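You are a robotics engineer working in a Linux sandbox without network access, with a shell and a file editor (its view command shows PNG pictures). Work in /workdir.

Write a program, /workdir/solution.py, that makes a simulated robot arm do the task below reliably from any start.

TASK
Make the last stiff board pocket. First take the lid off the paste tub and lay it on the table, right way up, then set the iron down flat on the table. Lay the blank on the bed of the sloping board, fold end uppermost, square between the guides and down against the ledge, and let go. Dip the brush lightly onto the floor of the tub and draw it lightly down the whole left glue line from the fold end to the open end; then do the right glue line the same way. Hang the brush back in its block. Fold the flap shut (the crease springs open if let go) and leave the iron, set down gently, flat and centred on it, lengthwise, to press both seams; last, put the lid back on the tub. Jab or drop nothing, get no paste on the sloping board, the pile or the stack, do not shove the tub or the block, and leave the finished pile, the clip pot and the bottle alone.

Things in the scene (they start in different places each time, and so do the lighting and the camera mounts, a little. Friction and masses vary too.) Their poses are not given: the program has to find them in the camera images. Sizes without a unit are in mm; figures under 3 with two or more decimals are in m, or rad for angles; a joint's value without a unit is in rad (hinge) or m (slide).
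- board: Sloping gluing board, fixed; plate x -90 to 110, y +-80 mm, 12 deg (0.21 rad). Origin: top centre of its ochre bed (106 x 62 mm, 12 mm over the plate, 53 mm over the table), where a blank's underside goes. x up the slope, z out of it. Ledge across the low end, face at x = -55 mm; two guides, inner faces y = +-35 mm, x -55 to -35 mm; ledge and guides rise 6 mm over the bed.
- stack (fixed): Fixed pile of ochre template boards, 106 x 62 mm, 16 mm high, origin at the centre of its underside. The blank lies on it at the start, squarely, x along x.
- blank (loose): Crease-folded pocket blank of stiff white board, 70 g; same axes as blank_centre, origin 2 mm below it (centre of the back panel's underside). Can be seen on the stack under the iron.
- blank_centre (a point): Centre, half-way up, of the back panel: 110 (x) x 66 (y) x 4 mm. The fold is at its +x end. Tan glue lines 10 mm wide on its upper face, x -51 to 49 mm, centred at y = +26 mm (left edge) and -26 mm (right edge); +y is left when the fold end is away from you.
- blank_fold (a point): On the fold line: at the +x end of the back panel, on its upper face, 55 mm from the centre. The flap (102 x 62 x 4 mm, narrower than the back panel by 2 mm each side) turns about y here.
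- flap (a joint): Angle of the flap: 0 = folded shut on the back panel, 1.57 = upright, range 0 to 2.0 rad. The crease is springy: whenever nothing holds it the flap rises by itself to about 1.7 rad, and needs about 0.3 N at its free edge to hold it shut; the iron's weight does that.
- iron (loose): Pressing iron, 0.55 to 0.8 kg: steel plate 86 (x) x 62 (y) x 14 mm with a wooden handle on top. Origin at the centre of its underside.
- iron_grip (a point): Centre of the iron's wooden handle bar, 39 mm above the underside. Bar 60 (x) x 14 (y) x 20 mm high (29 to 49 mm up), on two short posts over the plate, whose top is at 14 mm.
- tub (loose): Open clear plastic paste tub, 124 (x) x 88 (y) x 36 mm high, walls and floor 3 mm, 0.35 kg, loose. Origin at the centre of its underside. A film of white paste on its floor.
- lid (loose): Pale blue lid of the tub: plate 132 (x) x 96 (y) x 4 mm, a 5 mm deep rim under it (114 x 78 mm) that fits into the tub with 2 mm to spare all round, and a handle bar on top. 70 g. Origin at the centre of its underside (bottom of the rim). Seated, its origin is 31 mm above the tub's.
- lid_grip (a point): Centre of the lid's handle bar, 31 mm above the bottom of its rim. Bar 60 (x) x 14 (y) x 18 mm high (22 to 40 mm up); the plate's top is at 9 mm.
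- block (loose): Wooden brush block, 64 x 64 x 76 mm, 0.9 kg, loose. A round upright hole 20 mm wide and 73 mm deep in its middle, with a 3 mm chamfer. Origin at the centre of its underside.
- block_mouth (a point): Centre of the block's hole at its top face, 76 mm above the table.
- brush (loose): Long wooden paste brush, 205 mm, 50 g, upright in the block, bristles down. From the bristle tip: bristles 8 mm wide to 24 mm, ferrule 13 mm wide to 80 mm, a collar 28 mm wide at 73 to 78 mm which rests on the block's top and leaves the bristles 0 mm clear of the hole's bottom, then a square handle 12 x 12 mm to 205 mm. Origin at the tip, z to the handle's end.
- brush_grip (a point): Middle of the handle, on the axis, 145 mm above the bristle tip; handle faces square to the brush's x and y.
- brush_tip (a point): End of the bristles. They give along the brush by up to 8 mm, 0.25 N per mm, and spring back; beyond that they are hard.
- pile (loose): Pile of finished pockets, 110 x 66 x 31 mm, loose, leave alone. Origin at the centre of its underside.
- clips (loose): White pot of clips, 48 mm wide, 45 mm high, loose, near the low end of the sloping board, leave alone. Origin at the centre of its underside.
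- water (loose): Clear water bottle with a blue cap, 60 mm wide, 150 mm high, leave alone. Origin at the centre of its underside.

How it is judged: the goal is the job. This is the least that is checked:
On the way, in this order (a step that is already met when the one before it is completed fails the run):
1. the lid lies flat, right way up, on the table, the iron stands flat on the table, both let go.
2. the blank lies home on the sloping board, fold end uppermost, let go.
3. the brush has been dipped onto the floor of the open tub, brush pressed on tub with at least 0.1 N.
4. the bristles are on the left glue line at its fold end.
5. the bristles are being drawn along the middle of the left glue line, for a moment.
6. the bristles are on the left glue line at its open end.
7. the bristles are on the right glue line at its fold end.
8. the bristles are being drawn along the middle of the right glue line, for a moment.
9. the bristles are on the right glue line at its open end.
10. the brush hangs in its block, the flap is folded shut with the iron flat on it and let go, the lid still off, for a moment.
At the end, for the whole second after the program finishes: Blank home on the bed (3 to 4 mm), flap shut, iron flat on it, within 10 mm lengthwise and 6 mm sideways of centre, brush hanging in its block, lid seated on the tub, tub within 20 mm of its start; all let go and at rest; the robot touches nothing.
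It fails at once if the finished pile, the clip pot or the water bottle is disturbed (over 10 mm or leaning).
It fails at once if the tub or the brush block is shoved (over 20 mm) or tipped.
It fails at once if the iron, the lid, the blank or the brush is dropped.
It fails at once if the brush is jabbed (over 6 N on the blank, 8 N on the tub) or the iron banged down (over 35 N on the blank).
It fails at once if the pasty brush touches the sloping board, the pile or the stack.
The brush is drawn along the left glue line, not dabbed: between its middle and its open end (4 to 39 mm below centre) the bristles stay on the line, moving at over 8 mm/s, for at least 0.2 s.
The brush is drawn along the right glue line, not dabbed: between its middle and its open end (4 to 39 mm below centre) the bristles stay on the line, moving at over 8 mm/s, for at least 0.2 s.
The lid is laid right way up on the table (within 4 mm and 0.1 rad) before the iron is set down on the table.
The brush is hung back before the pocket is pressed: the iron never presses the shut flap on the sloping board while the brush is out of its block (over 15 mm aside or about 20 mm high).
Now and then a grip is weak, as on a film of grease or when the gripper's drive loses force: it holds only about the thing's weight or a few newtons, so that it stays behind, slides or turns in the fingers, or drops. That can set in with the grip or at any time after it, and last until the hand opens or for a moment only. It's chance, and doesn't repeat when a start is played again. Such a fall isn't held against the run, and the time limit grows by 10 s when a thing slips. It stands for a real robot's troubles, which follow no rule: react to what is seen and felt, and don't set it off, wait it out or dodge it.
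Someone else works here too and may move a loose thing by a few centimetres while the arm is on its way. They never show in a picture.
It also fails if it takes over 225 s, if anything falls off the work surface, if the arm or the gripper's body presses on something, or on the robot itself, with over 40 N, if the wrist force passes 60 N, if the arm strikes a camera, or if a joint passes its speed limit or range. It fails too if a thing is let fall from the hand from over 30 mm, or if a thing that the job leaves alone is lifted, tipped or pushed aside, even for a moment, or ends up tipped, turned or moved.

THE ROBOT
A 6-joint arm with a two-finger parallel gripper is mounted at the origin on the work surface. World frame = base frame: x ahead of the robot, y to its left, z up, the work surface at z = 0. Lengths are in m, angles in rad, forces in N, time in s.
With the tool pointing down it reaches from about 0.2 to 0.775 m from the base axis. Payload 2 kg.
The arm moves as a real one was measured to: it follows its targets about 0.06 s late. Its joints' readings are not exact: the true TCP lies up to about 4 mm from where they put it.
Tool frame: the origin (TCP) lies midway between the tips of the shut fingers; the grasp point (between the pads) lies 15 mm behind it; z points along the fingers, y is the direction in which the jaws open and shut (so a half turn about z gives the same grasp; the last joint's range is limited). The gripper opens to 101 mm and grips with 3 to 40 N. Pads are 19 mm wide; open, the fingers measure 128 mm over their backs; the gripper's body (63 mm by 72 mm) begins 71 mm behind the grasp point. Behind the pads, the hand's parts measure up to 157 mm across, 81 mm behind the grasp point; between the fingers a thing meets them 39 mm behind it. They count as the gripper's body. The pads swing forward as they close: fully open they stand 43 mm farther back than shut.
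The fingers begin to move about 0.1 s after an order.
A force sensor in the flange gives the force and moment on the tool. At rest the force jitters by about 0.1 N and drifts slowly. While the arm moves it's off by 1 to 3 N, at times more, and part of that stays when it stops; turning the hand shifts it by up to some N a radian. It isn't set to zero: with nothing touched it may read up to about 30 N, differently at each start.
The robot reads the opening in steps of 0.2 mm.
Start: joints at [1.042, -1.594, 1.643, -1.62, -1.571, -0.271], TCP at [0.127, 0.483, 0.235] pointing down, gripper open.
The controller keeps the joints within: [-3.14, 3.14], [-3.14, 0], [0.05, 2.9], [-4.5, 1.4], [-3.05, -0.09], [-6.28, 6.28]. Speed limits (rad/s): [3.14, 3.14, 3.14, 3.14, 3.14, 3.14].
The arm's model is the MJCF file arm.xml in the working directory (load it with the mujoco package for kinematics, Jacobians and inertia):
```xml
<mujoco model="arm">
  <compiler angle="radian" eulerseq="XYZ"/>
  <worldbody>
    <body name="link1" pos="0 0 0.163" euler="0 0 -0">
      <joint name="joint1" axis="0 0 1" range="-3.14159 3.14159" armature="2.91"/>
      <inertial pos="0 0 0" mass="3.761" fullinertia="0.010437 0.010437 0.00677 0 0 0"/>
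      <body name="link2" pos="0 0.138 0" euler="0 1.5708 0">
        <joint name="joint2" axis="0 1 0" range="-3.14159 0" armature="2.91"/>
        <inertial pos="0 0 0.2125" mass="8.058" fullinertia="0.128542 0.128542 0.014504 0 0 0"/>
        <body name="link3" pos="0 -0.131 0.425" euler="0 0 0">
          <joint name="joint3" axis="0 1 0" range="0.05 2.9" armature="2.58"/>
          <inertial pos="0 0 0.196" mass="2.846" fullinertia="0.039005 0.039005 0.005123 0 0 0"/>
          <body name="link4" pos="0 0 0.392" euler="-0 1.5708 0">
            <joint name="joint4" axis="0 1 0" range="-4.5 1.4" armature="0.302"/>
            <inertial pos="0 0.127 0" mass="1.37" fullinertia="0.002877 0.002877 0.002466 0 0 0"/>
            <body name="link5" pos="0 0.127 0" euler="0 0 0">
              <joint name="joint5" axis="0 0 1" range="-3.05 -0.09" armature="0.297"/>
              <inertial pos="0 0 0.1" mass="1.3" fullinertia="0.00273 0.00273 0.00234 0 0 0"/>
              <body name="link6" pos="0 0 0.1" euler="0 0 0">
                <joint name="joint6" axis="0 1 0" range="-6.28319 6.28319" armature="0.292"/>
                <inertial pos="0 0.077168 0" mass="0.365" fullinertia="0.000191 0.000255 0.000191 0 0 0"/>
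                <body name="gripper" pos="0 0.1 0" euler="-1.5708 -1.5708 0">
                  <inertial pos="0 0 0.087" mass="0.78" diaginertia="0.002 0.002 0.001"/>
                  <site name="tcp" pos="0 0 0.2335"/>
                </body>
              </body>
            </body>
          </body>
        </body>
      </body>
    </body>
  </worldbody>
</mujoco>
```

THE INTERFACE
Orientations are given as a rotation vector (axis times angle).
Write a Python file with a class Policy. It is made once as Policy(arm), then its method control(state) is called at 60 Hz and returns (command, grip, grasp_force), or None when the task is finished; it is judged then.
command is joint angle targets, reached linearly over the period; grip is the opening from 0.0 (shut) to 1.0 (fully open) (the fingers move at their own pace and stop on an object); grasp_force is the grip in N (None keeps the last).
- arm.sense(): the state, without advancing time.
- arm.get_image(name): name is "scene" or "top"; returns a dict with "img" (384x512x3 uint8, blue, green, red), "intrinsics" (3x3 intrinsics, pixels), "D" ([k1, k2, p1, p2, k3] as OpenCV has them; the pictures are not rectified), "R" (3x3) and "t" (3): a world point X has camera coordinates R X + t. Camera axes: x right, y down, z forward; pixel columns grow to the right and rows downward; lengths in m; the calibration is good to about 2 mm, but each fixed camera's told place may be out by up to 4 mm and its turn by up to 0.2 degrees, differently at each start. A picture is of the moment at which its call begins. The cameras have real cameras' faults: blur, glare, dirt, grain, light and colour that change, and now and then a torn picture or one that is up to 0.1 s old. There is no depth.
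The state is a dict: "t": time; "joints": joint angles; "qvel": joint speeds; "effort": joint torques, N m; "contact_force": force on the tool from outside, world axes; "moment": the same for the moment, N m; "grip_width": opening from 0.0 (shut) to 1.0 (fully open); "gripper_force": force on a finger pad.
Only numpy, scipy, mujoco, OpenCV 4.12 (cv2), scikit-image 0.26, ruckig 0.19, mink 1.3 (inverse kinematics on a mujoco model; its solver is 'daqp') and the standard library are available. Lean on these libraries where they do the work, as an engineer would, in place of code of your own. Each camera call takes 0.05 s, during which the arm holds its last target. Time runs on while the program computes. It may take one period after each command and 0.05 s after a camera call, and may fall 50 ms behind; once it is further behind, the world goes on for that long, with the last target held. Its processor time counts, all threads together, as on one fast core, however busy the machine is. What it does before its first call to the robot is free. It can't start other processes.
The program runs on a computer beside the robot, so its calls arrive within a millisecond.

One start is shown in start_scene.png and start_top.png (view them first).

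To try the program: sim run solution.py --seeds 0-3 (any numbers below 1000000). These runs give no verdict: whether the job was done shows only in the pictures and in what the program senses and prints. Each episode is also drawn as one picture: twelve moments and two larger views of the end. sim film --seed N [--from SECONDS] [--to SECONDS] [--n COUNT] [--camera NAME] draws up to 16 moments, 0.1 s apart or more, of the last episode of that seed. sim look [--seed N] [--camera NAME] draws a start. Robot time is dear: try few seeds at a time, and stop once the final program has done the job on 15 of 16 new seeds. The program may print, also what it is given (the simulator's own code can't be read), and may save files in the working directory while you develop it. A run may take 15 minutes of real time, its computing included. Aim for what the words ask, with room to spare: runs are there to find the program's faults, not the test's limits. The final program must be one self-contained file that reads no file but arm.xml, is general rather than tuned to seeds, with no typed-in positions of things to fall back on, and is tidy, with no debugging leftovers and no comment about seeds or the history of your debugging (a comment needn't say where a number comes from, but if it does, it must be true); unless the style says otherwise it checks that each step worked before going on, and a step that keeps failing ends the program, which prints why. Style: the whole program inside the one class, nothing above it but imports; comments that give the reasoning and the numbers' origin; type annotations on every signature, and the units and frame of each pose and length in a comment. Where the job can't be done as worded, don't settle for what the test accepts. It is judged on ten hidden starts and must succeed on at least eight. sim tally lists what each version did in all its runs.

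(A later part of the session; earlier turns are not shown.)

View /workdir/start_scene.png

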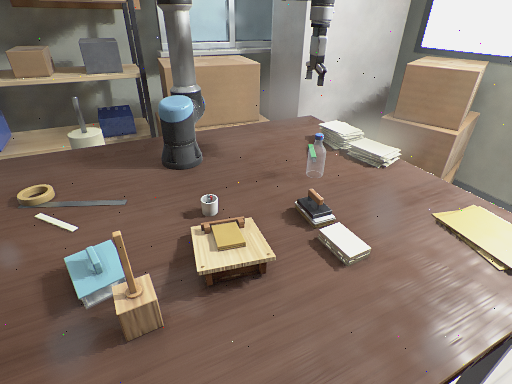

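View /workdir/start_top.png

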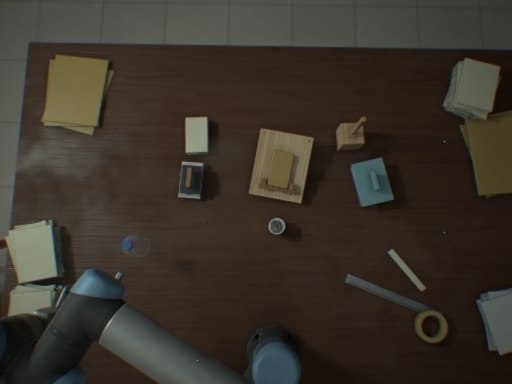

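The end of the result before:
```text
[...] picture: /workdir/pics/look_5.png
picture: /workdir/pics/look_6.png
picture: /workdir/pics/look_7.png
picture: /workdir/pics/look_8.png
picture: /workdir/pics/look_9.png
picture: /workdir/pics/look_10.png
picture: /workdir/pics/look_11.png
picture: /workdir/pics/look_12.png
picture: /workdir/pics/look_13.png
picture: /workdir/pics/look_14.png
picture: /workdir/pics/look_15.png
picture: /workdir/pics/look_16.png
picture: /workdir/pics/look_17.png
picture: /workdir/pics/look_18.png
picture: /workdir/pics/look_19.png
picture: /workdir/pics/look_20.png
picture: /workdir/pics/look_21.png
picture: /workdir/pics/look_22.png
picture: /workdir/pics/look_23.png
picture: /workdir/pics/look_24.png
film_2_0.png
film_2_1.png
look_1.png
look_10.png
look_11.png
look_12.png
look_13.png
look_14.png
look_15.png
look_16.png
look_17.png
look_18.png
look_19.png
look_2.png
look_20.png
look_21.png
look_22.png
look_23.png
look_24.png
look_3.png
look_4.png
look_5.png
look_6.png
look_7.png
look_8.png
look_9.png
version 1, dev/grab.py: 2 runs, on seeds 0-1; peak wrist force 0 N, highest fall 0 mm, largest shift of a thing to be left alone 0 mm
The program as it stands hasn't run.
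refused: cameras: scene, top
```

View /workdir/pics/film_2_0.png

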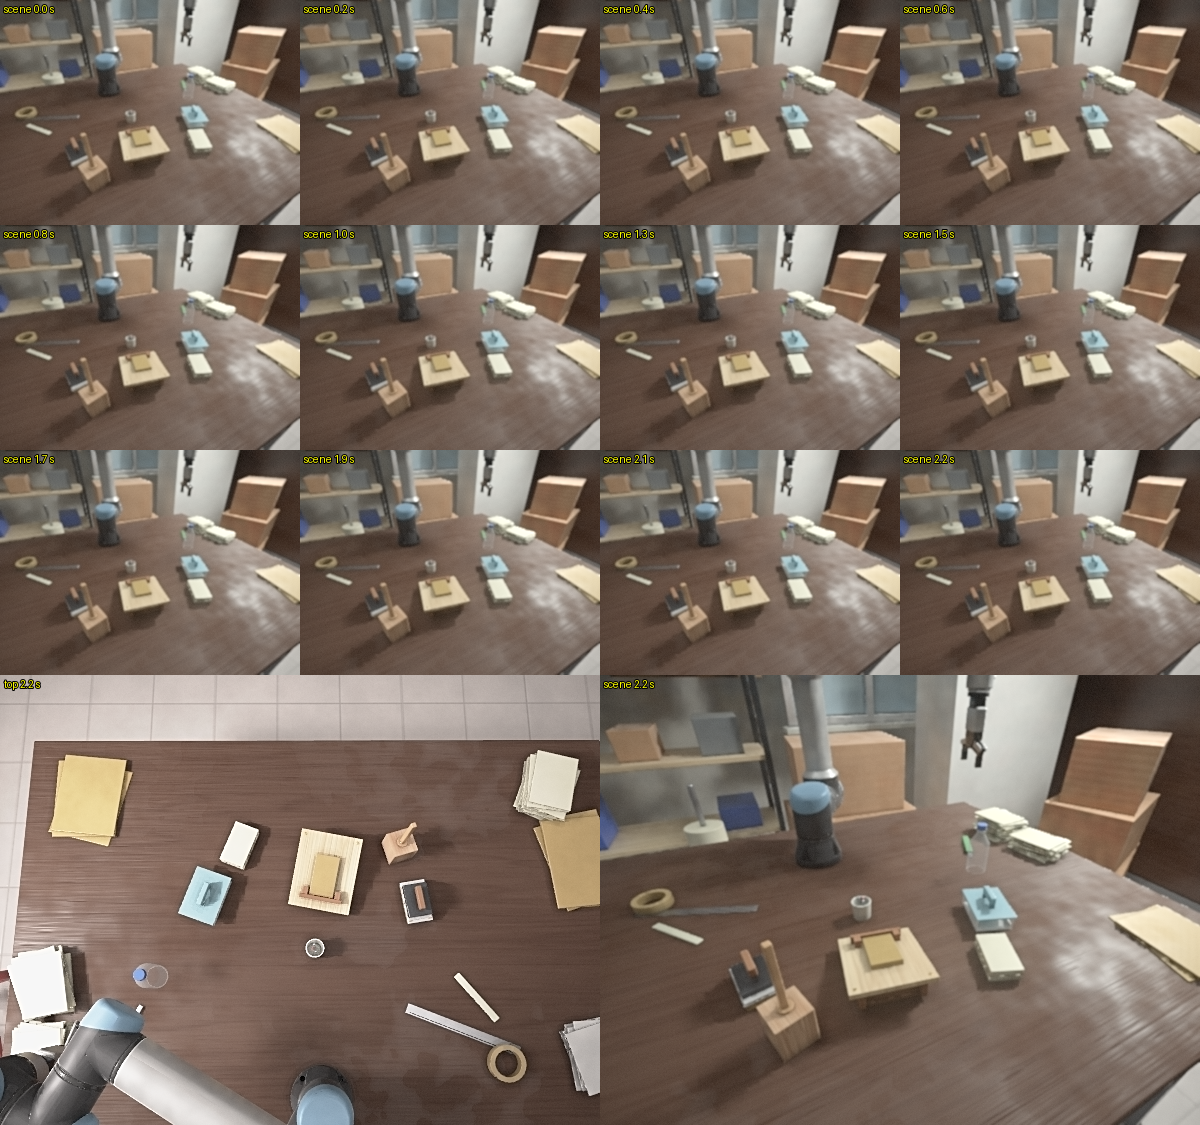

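```bash
cd /workdir; python3 -c "
import cv2,numpy as np
T=[cv2.imread('pics/look_%d.png'%i) for i in range(1,25,2)];S=[cv2.imread('pics/look_%d.png'%i) for i in range(2,25,2)]
print(T[0].shape)
for n,L in (('a',T),('b',S)):
  cv2.imwrite('dev/%s.png'%n,np.vstack([np.hstack(L[i:i+3]) for i in range(0,12,3)]))
"
```

View /workdir/dev/a.png

View /workdir/dev/b.png

```text
(384, 512, 3)
```

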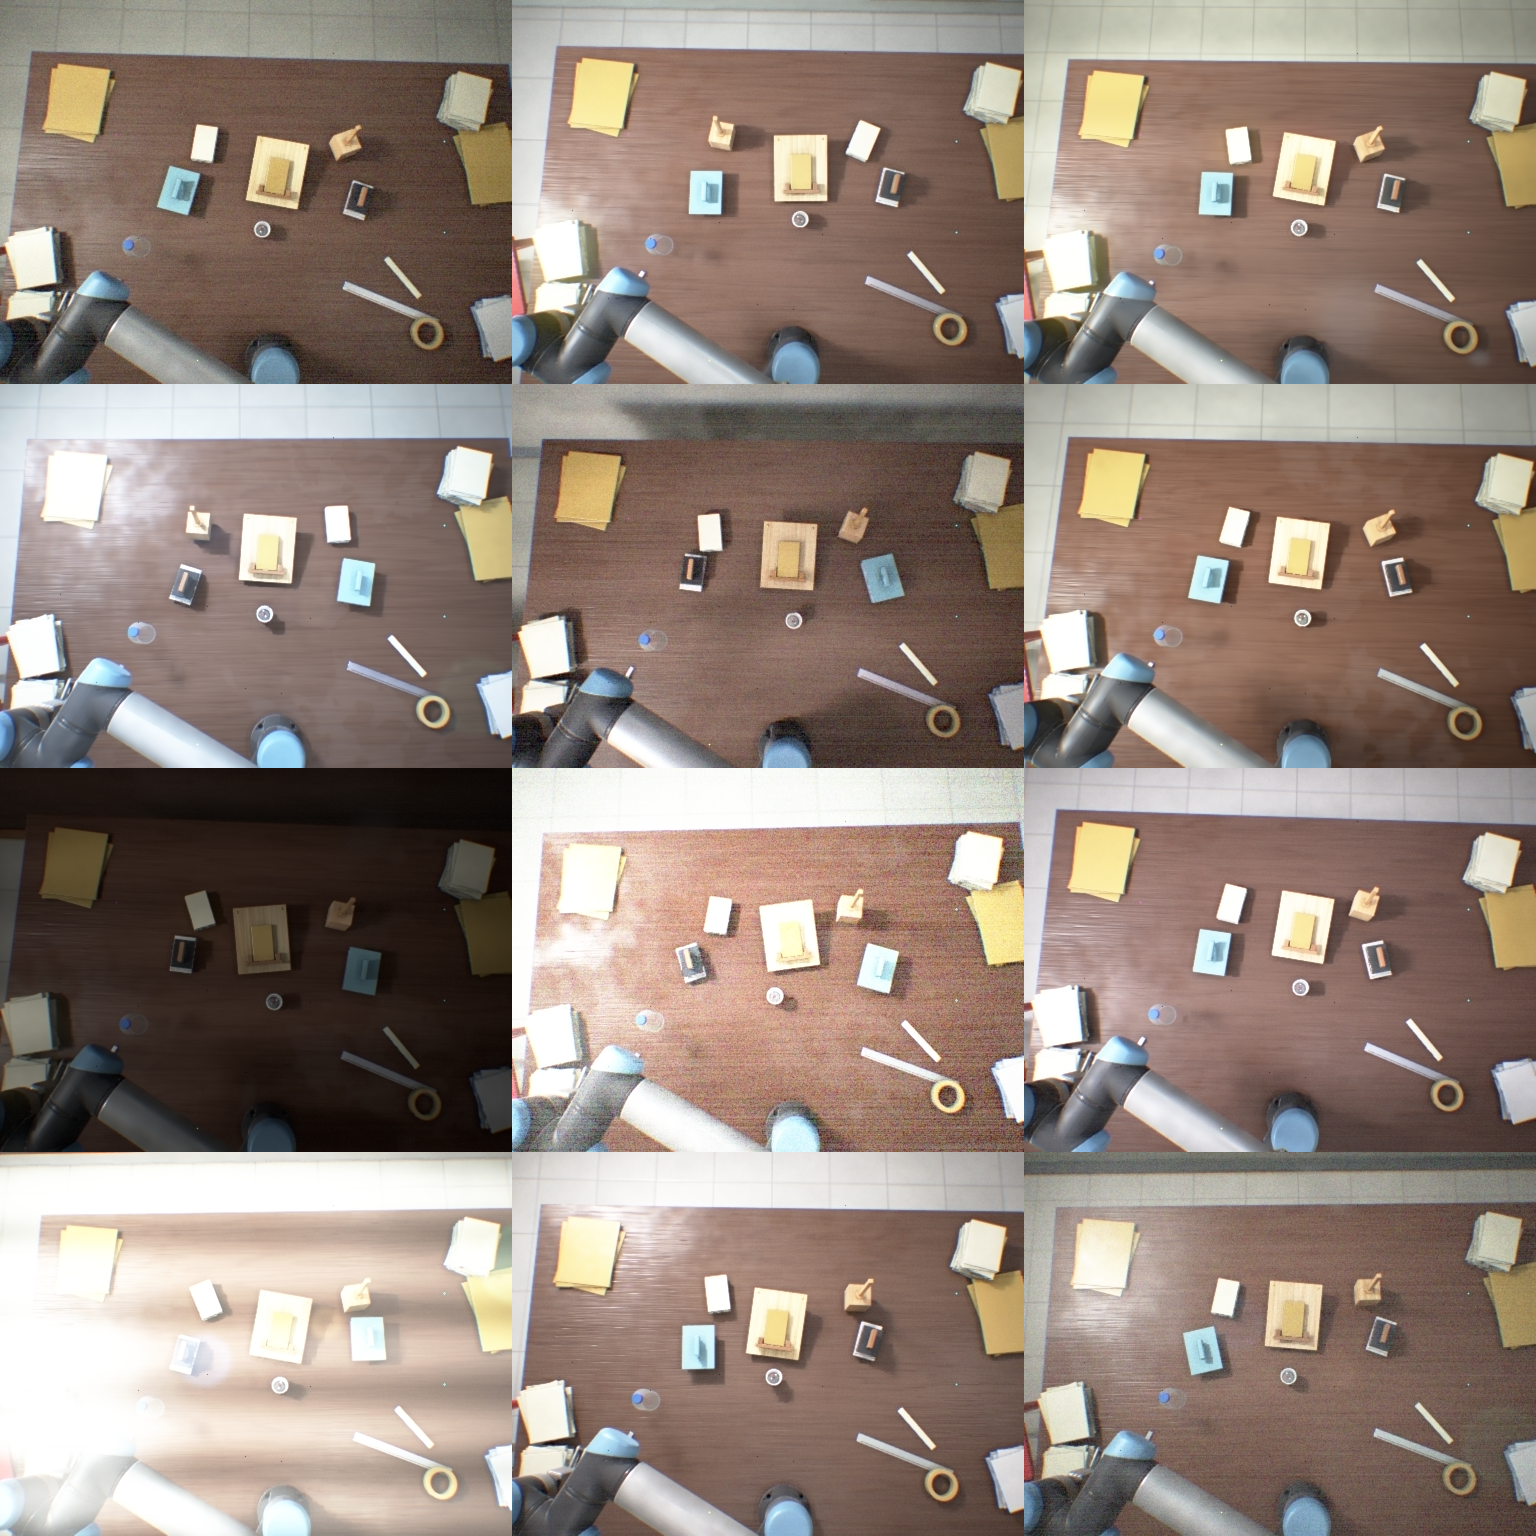

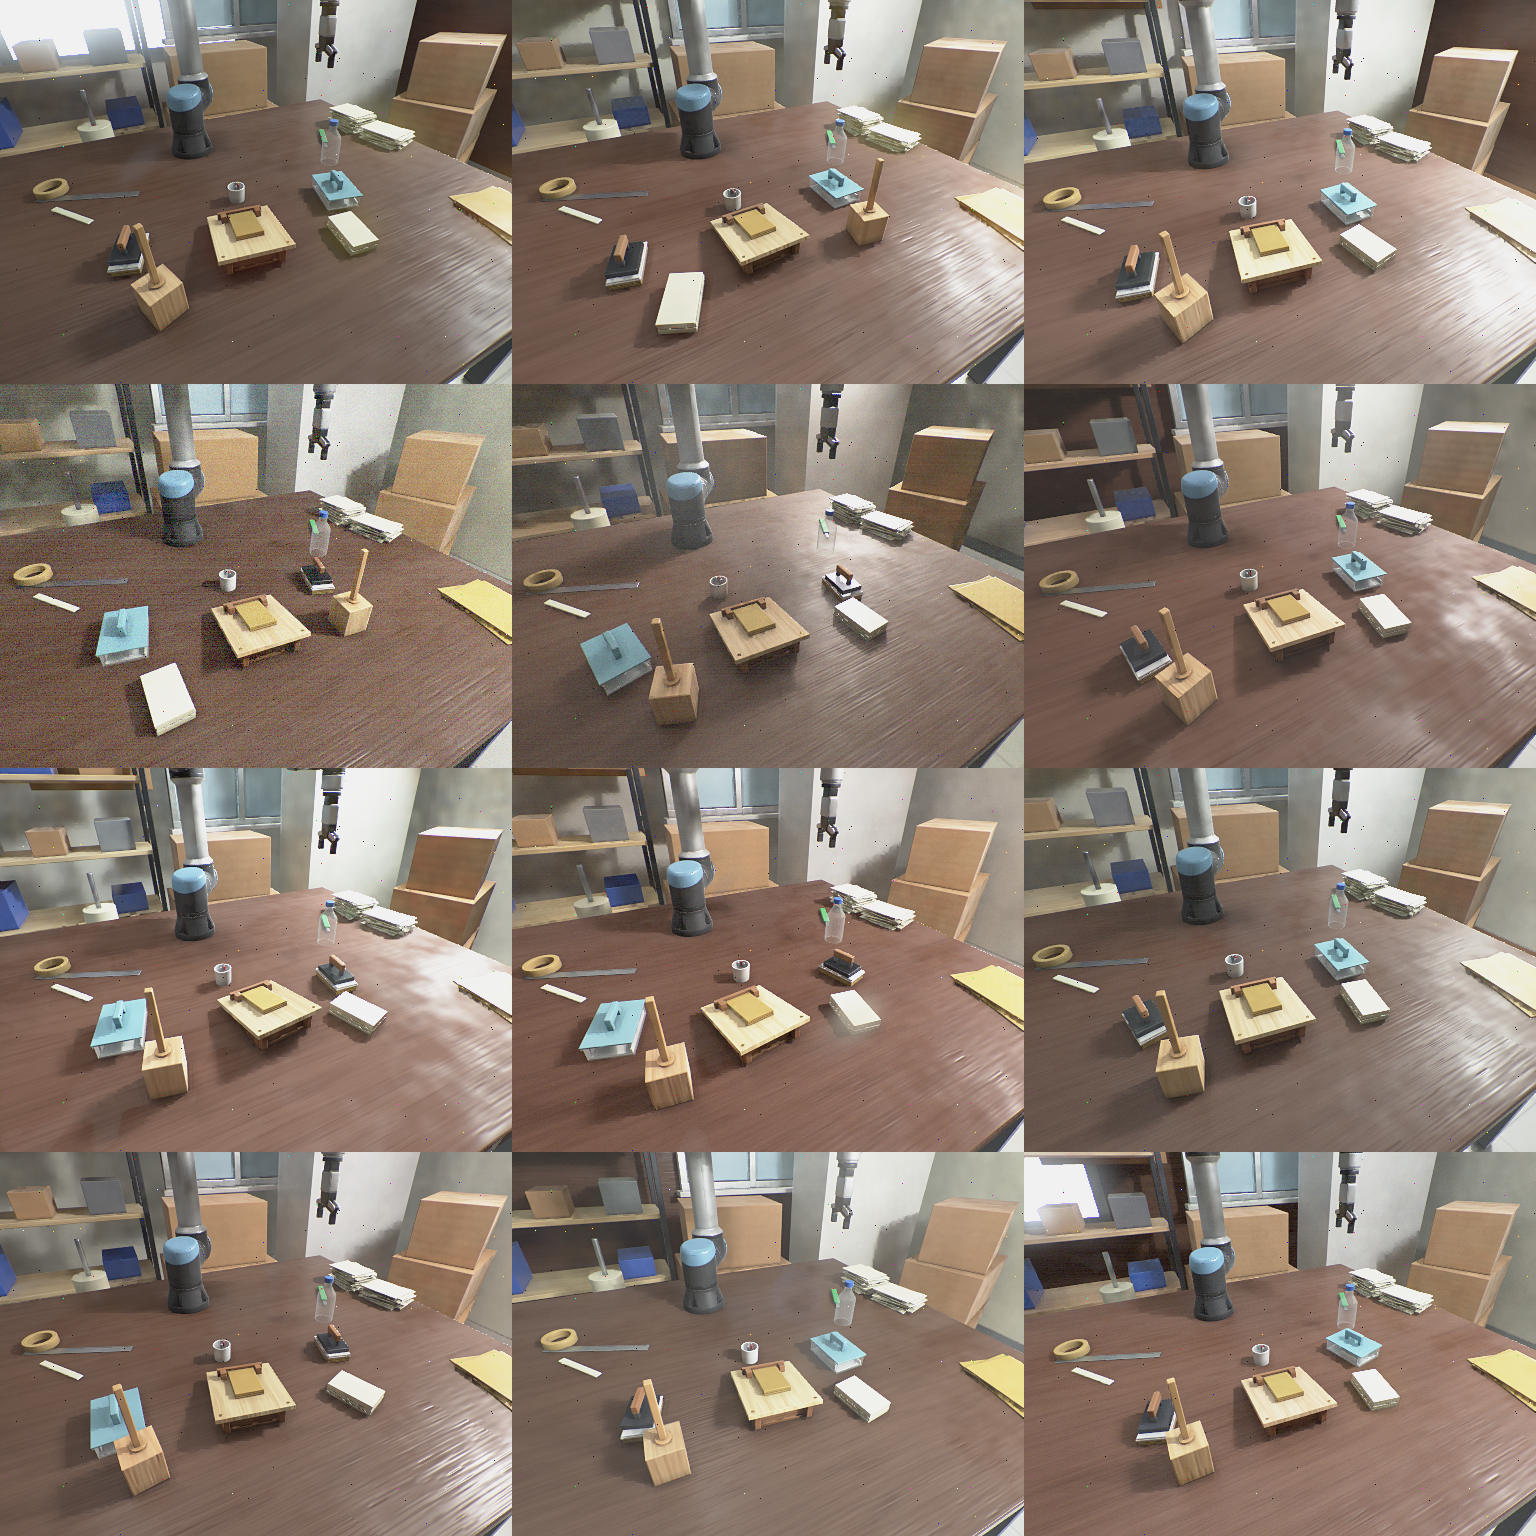

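```bash
cd /workdir; rm dev/g_*; mkdir -p dev/starts; cat > dev/grab.py <<'E'
import numpy as np, pickle, os, time
class Policy:
    def __init__(self, arm):
        self.arm=arm; self.n=0
    def control(self, s):
        if self.n==0:
            self.q=np.array(s['joints']); self.d={'s':s,'scene':[],'top':[]}
        self.n+=1
        if self.n<=5:
            for c in ('scene','top'): self.d[c].append(self.arm.get_image(c))
            return self.q,1.0,None
        k='%07d'%int(abs(self.d['top'][0]['t'][0])*1e7); print(k)
        pickle.dump(self.d,open('/workdir/dev/starts/%s.pkl'%k,'wb'))
        return None
E
time sim run dev/grab.py --seeds 0-23 > dev/grab.log; python3 - <<'E'
import re,os
t=open('/workdir/dev/grab.log').read()
for s,k in re.findall(r'seed (\d+): ran.*?printed:\s+(\d+)',t,re.S): os.rename(f'/workdir/dev/starts/{k}.pkl',f'/workdir/dev/starts/s{int(s):03d}.pkl')
E
ls dev/starts; tail -3 dev/grab.log
```

```bash
cd /workdir; cat > dev/exp1.py <<'E'
import numpy as np, pickle, mujoco
from scipy.spatial.transform import Rotation as Ro
class Policy:
    def __init__(self, arm):
        self.arm=arm; self.m=mujoco.MjModel.from_xml_path('arm.xml'); self.d=mujoco.MjData(self.m)
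        self.g=self.job(); self.q=None; self.grip=1.0; self.log=[]; self.tag=''; self.imgs={}
    def fk(self,q):
        self.d.qpos[:]=q; mujoco.mj_kinematics(self.m,self.d); mujoco.mj_comPos(self.m,self.d)
        return self.d.site_xpos[0].copy(), self.d.site_xmat[0].reshape(3,3).copy()
    def ik(self,p,R):
        q=self.q.copy(); J=np.zeros((6,6))
        for i in range(6):
            a,B=self.fk(q); e=np.r_[p-a,Ro.from_matrix(R@B.T).as_rotvec()]
            if abs(e).max()<1e-7: break
            mujoco.mj_jacSite(self.m,self.d,J[:3],J[3:],0); q+=np.linalg.solve(J,e)
        return q
    def move(self,p,R,T):
        a,B=self.fk(self.q); w=Ro.from_matrix(R@B.T).as_rotvec(); n=int(T*60)
        for i in range(1,n+1):
            u=i/n; u=u**3*(10-15*u+6*u*u)
            self.q=self.ik(a+(np.array(p)-a)*u,Ro.from_rotvec(w*u).as_matrix()@B); yield
    def lin(self,v,T,thr=None):
        a,B=self.fk(self.q); f0=self.s['contact_force'].copy()
        for i in range(1,int(T*60)+1):
            self.q=self.ik(a+np.array(v)*i/60,B); yield
            if thr and self.s['contact_force'][2]-f0[2]>thr: return
    def wait(self,T):
        for i in range(int(T*60)): yield
    def snap(self,n): self.imgs[n]=(self.s,{c:self.arm.get_image(c) for c in ('scene','top')})
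    def job(self):
        print(self.fk(self.q))
        R=np.array([[-1,0,0],[0,1,0],[0,0,-1.]]); _,B=self.fk(self.q)
        R=np.array([[1,0,0],[0,-1,0],[0,0,-1.]]) if B[0,0]>0 else R
        yield from self.wait(.5)
        self.tag='up'; yield from self.move([.15,.45,.3],B,1)
        self.tag='far'; yield from self.move([.74,0,.3],R,2.5); yield from self.wait(.7)
        self.tag='down'; yield from self.move([.74,0,.08],R,1.2); yield from self.wait(.7)
        for v in (.002,.005,.01,.02):
            self.tag='v%g'%v
            yield from self.lin([0,0,-v],1); yield from self.wait(.5)
            yield from self.lin([0,v,0],1); yield from self.wait(.5)
        for g in (1,.85,.65,.45,.2,0):
            self.tag='g%g'%g; self.grip=g
            yield from self.wait(.8); self.snap(self.tag)
            h={1:-.030,.85:-.014,.65:-.003,.45:.003,.2:.007,0:.008}[g]
            yield from self.move([.74,0,h],R,.8); yield from self.wait(.3)
            yield from self.lin([0,0,-.008],3,5)
            print(g,self.s['grip_width'],self.fk(self.s['joints'])[0],self.fk(self.q)[0])
            yield from self.wait(.3)
            yield from self.move([.74,0,.03],R,.6)
    def control(self, s):
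        self.s=s
        if self.q is None: self.q=np.array(s['joints'])
        try: next(self.g)
        except StopIteration:
            pickle.dump((self.log,self.imgs),open('/workdir/dev/exp1.pkl','wb')); return None
        self.log.append(dict(s,tag=self.tag,p=self.fk(s['joints'])[0],pc=self.fk(self.q)[0],gc=self.grip))
        return self.q,self.grip,20
E
sim run dev/exp1.py --seeds 3; python3 -c "import matplotlib; print(matplotlib.__version__)"
```

```text
s000.pkl
s001.pkl
s002.pkl
s003.pkl
s004.pkl
s005.pkl
s006.pkl
s007.pkl
s008.pkl
s009.pkl
s010.pkl
s011.pkl
s012.pkl
s013.pkl
s014.pkl
s015.pkl
s016.pkl
s017.pkl
s018.pkl
s019.pkl
s020.pkl
s021.pkl
s022.pkl
s023.pkl
seed 22 drawn, picture: /workdir/pics/film_26_22.png
seed 23 drawn, picture: /workdir/pics/film_26_23.png
24 run

real	2m15.901s
user	0m0.069s
sys	0m0.026s
```

```text
seed 3: ran (44.37 s)
  peaks (forces smoothed over 0.04 s; joint_speed as a share of its limit): {'wrist_N': 8.99, 'joint_speed': 0.34}
  printed:
    (array([0.12746721, 0.48347133, 0.23498873]), array([[ 2.54954506e-01,  9.66953050e-01,  4.86867796e-06],
           [ 9.66953050e-01, -2.54954505e-01, -5.96151246e-06],
           [-4.52321127e-06,  6.22769747e-06, -1.00000000e+00]]))
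    1 1.0000992063492065 [ 7.40004939e-01 -8.86243819e-06 -4.18028414e-02] [ 7.39999985e-01  2.72703990e-09 -4.22666641e-02]
    0.85 0.8500000000000001 [ 7.40026165e-01 -1.12870513e-05 -2.37957662e-02] [ 7.39999985e-01  2.77033140e-09 -2.43999972e-02]
    0.65 0.6509920634920636 [ 7.40021782e-01 -1.12218732e-05 -1.21949044e-02] [ 7.39999985e-01  2.80376444e-09 -1.27333304e-02]
    0.45 0.45029761904761906 [ 7.40024048e-01 -1.08974341e-05 -5.29982603e-03] [ 7.39999985e-01  2.82474619e-09 -5.93333032e-03]
    0.2 0.20069444444444445 [ 7.40010323e-01 -9.85377895e-06 -4.01390915e-04] [ 7.39999985e-01  2.84111895e-09 -8.66663611e-04]
    0 0.0 [ 7.40001021e-01 -4.07171960e-06  1.12647931e-03] [7.39999985e-01 2.84620562e-09 6.66669735e-04]
seed 3 drawn, picture: /workdir/pics/film_27_3.png
1 run
Traceback (most recent call last):
  File "<string>", line 1, in <module>
    import matplotlib; print(matplotlib.__version__)
    ^^^^^^^^^^^^^^^^^
ModuleNotFoundError: No module named 'matplotlib'
```

```bash
cd /workdir; cat > dev/plot.py <<'E'
import numpy as np, cv2
def plot(t,panels,fn,tags=None,W=1600,H=200):
    out=[]
    t=np.array(t)
    X=((t-t[0])/(t[-1]-t[0])*(W-70)+60).astype(int)
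    for name,Y in panels:
        Y=np.array(Y,float).reshape(len(t),-1); im=np.full((H,W,3),255,np.uint8)
        lo,hi=Y.min(),Y.max(); hi=max(hi,lo+1e-9)
        for v in np.linspace(lo,hi,5):
            y=int(H-10-(v-lo)/(hi-lo)*(H-20)); cv2.line(im,(60,y),(W,y),(225,225,225)); cv2.putText(im,'%.3g'%v,(0,y+3),0,.4,(0,0,0))
        if tags is not None:
            k=0
            for i in range(len(t)):
                if i==0 or tags[i]!=tags[i-1]:
                    k+=1; cv2.line(im,(X[i],0),(X[i],H),(200,200,200))
                    if not out: cv2.putText(im,'%s %.1f'%(tags[i],t[i]),(X[i],25+12*(k%5)),0,.35,(0,0,0))
        for j in range(Y.shape[1]):
            P=np.c_[X,(H-10-(Y[:,j]-lo)/(hi-lo)*(H-20))].astype(np.int32)
            cv2.polylines(im,[P],False,[(0,0,255),(0,160,0),(255,0,0),(0,150,200),(200,0,200),(0,0,0)][j],1,cv2.LINE_AA)
        cv2.putText(im,name,(70,12),0,.5,(0,0,0)); out.append(im)
    cv2.imwrite(fn,np.vstack(out))
E
cd dev; python3 - <<'E'
import pickle,numpy as np,cv2
from plot import plot
L,I=pickle.load(open('exp1.pkl','rb'))
g=lambda k:np.array([l[k] for l in L])
F=g('contact_force');M=g('moment')
plot(g('t'),[('F',F-F[0]),('M',M-M[0]),('p',g('p')),('grip',np.c_[g('grip_width'),g('gc')]),('gf',g('gripper_force'))],'a.png',g('tag'))
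k=(g('t')>6)&(g('t')<22)
plot(g('t')[k],[('F',F[k]-F[k][0]),('M',M[k]-M[k][0]),('e',(g('p')-g('pc'))[k].clip(-.002,.002)),('eff',g('effort')[k]-g('effort')[k][0])],'b.png',g('tag')[k],H=250)
cv2.imwrite('c.png',np.vstack([cv2.resize(np.hstack([I[n][1]['scene']['img'][130:370,270:430] for n in I]),None,fx=1.7,fy=1.7),cv2.resize(np.hstack([I[n][1]['top']['img'][20:260,200:360] for n in I]),None,fx=1.7,fy=1.7)]))
E
```

View /workdir/dev/a.png

View /workdir/dev/b.png

View /workdir/dev/c.png

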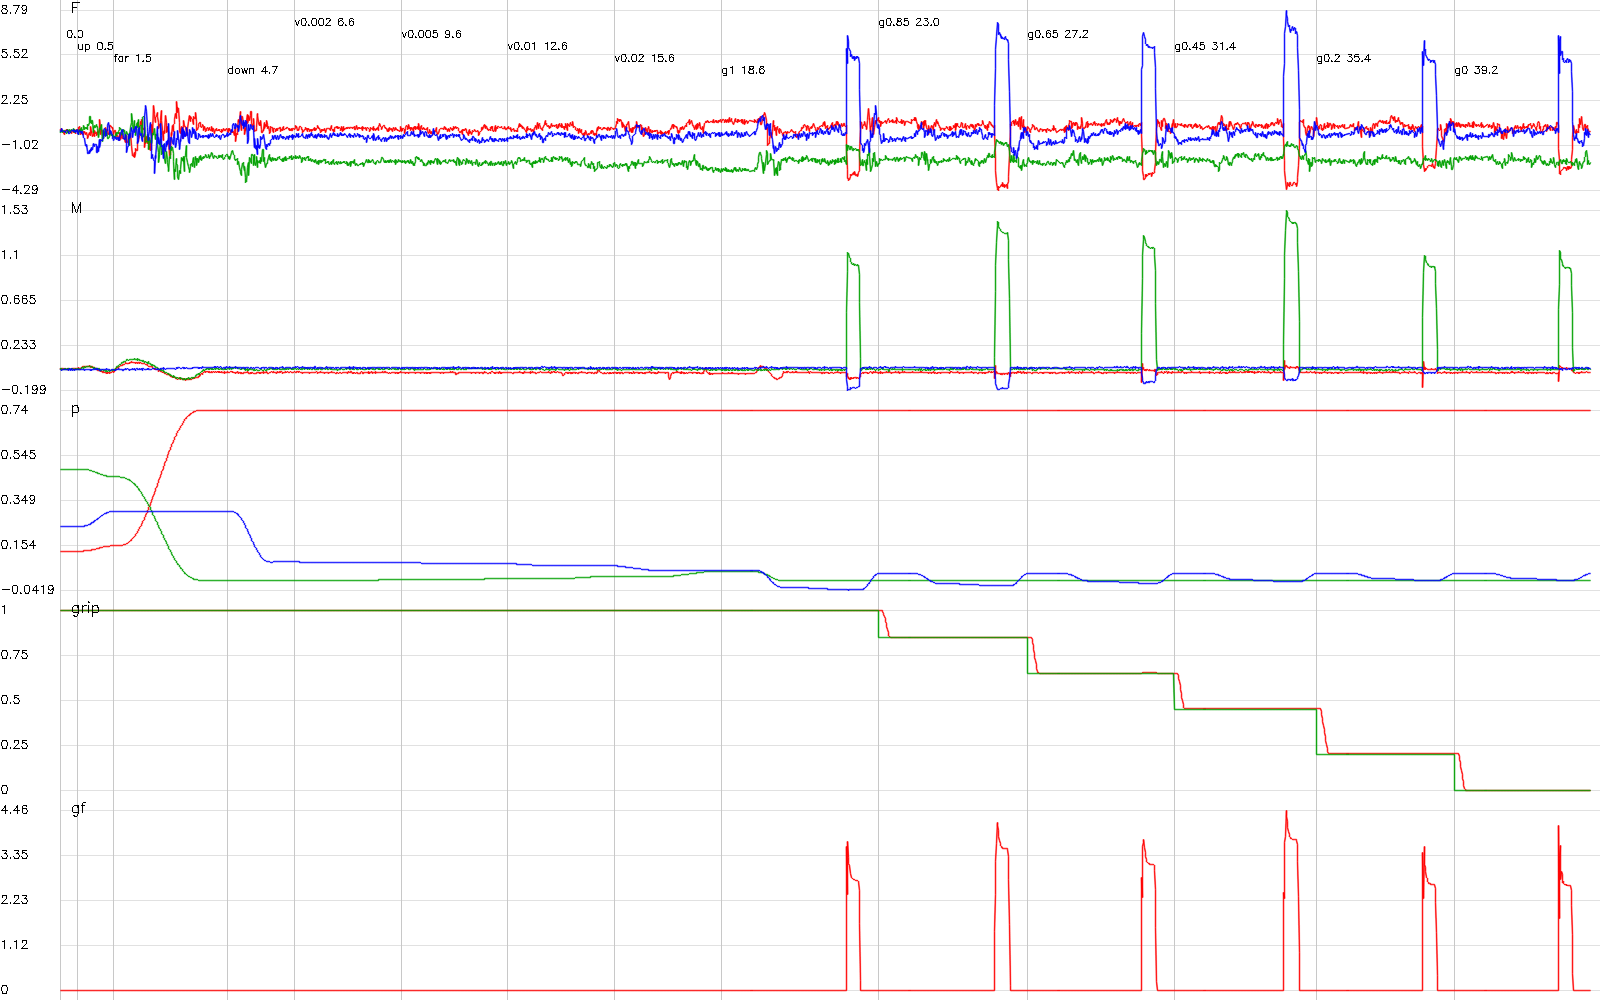

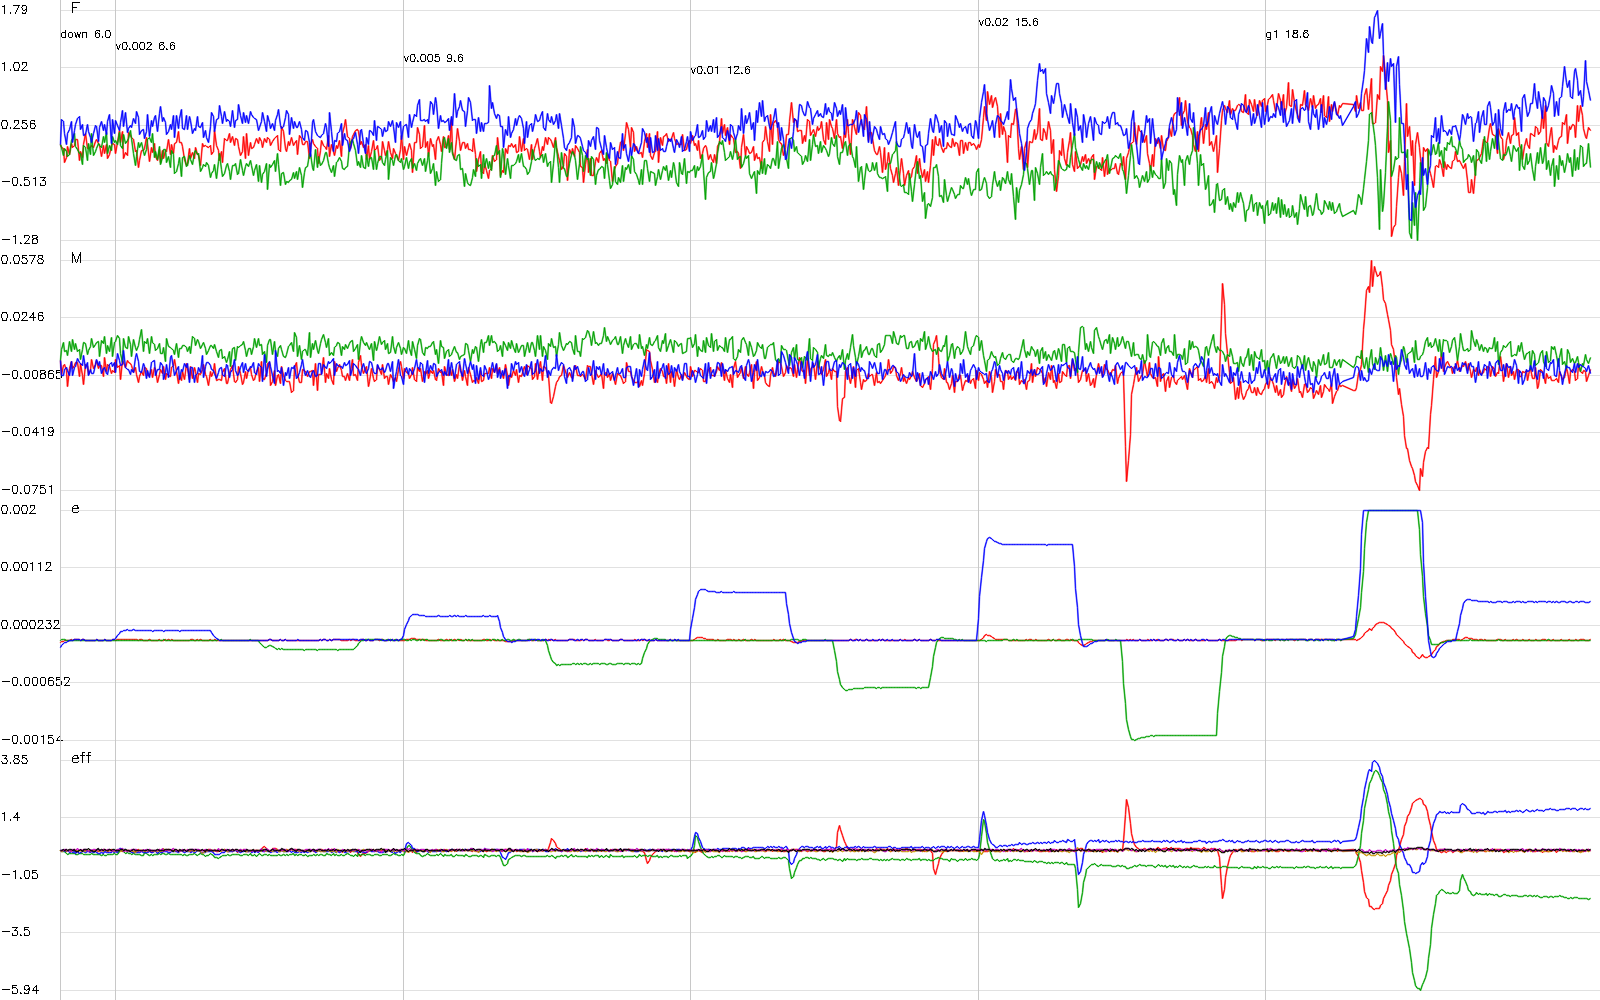

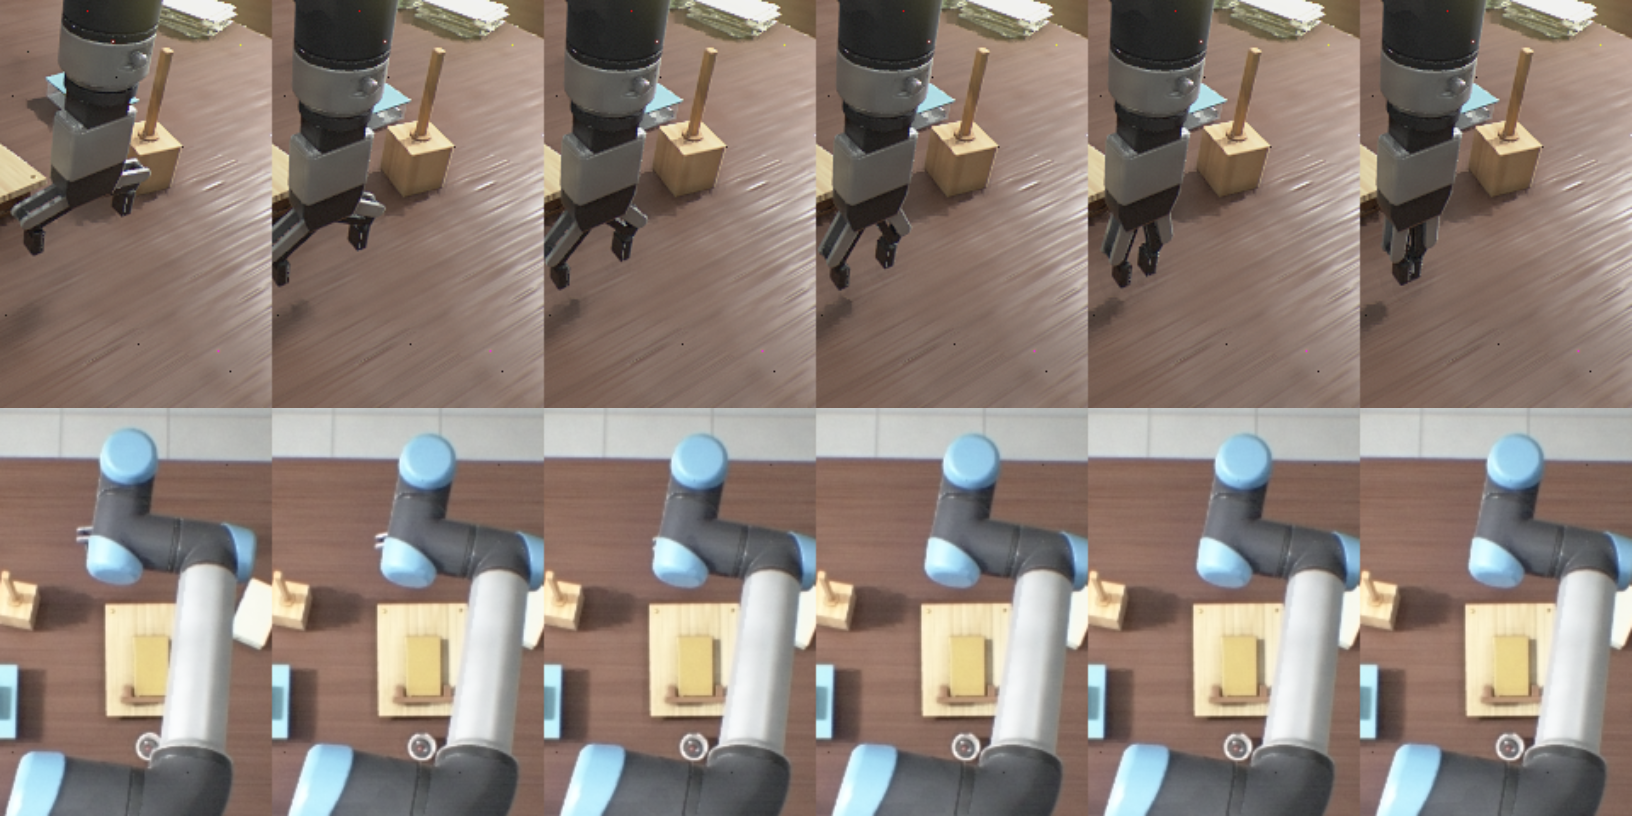

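```bash
cd /workdir/dev; python3 - <<'E'
import pickle,numpy as np,cv2,mujoco
from plot import plot
L,I=pickle.load(open('exp1.pkl','rb'))
g=lambda k:np.array([l[k] for l in L])
m=mujoco.MjModel.from_xml_path('../arm.xml');d=mujoco.MjData(m)
R=[];W=[];W3=[]
J=np.zeros((6,6))
for l in L:
    d.qpos[:]=l['joints'];d.qvel[:]=0;mujoco.mj_forward(m,d);r=d.qfrc_bias-l['effort'];R.append(r)
    mujoco.mj_jacSite(m,d,J[:3],J[3:],0);W.append(np.linalg.solve(J.T,r));W3.append(np.linalg.lstsq(J[:3].T,r)[0])
R=np.array(R);W=np.array(W);W3=np.array(W3);t=g('t')
k=(t>6)&(t<26)
plot(t[k],[('res',R[k].clip(-1,1)),('W',W[k,:3].clip(-1.5,1.5)),('W3',W3[k].clip(-1.5,1.5)),('W3',W3[k]),('F',g('contact_force')[k]-g('contact_force')[k][0])],'b.png',g('tag')[k],H=250)
k=(t>6.1)&(t<7.5);print(R[k].std(0),W[k].std(0),W3[k].std(0),R[k].mean(0),R[:20].mean(0))
for i in np.where(g('gripper_force')>2)[0][5::15]: print(t[i].round(2),W[i].round(2),(g('moment')[i]-g('moment')[1000]).round(3),g('gripper_force')[i])
E
```

View /workdir/dev/b.png

```text
[0.02490679 0.03914859 0.03981986 0.02545187 0.02892966 0.02623285] [0.1313074  0.05096043 0.09603935 0.03566788 0.06097954 0.02623283] [0.06487679 0.03020529 0.05831084] [ 0.0010095   0.07205583 -0.01368675 -0.00407378 -0.00220273  0.00100477] [ 0.01331383  0.06977255 -0.00355232 -0.01598313 -0.01153184 -0.01013014]
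22.22 [-3.49  1.15  5.99 -0.43 -0.09 -0.24] [-0.061  1.061 -0.209] 3.093221414310392
22.47 [-3.13  0.97  4.99 -0.4  -0.15 -0.2 ] [-0.055  0.982 -0.182] 2.694032461149618
26.53 [-4.2   1.07  6.92 -0.37 -0.13 -0.21] [-0.005  1.297 -0.193] 3.5101866396144032
30.5 [-4.37  1.26  7.02 -0.45 -0.24 -0.19] [ 0.038  1.27  -0.149] 3.735041907057166
30.75 [-3.51  0.83  6.11 -0.26  0.   -0.16] [ 0.026  1.158 -0.132] 3.1071177069679834
34.6 [-4.23  0.83  7.52 -0.26 -0.03 -0.13] [ 0.047  1.415 -0.117] 3.8120470277499408
34.85 [-3.7   0.59  3.64 -0.2  -0.41 -0.09] [ 0.053  0.922 -0.077] 2.31637472868897
38.58 [-2.85  0.42  5.11 -0.1  -0.01 -0.09] [ 0.034  0.974 -0.049] 2.622455109085422
42.28 [-2.92  0.3   5.46 -0.08  0.06 -0.02] [ 0.048  0.982 -0.021] 2.653539547585524
42.53 [-2.84  0.22  3.62 -0.05 -0.28 -0.03] [ 0.026  0.789 -0.014] 2.10266106962429
```

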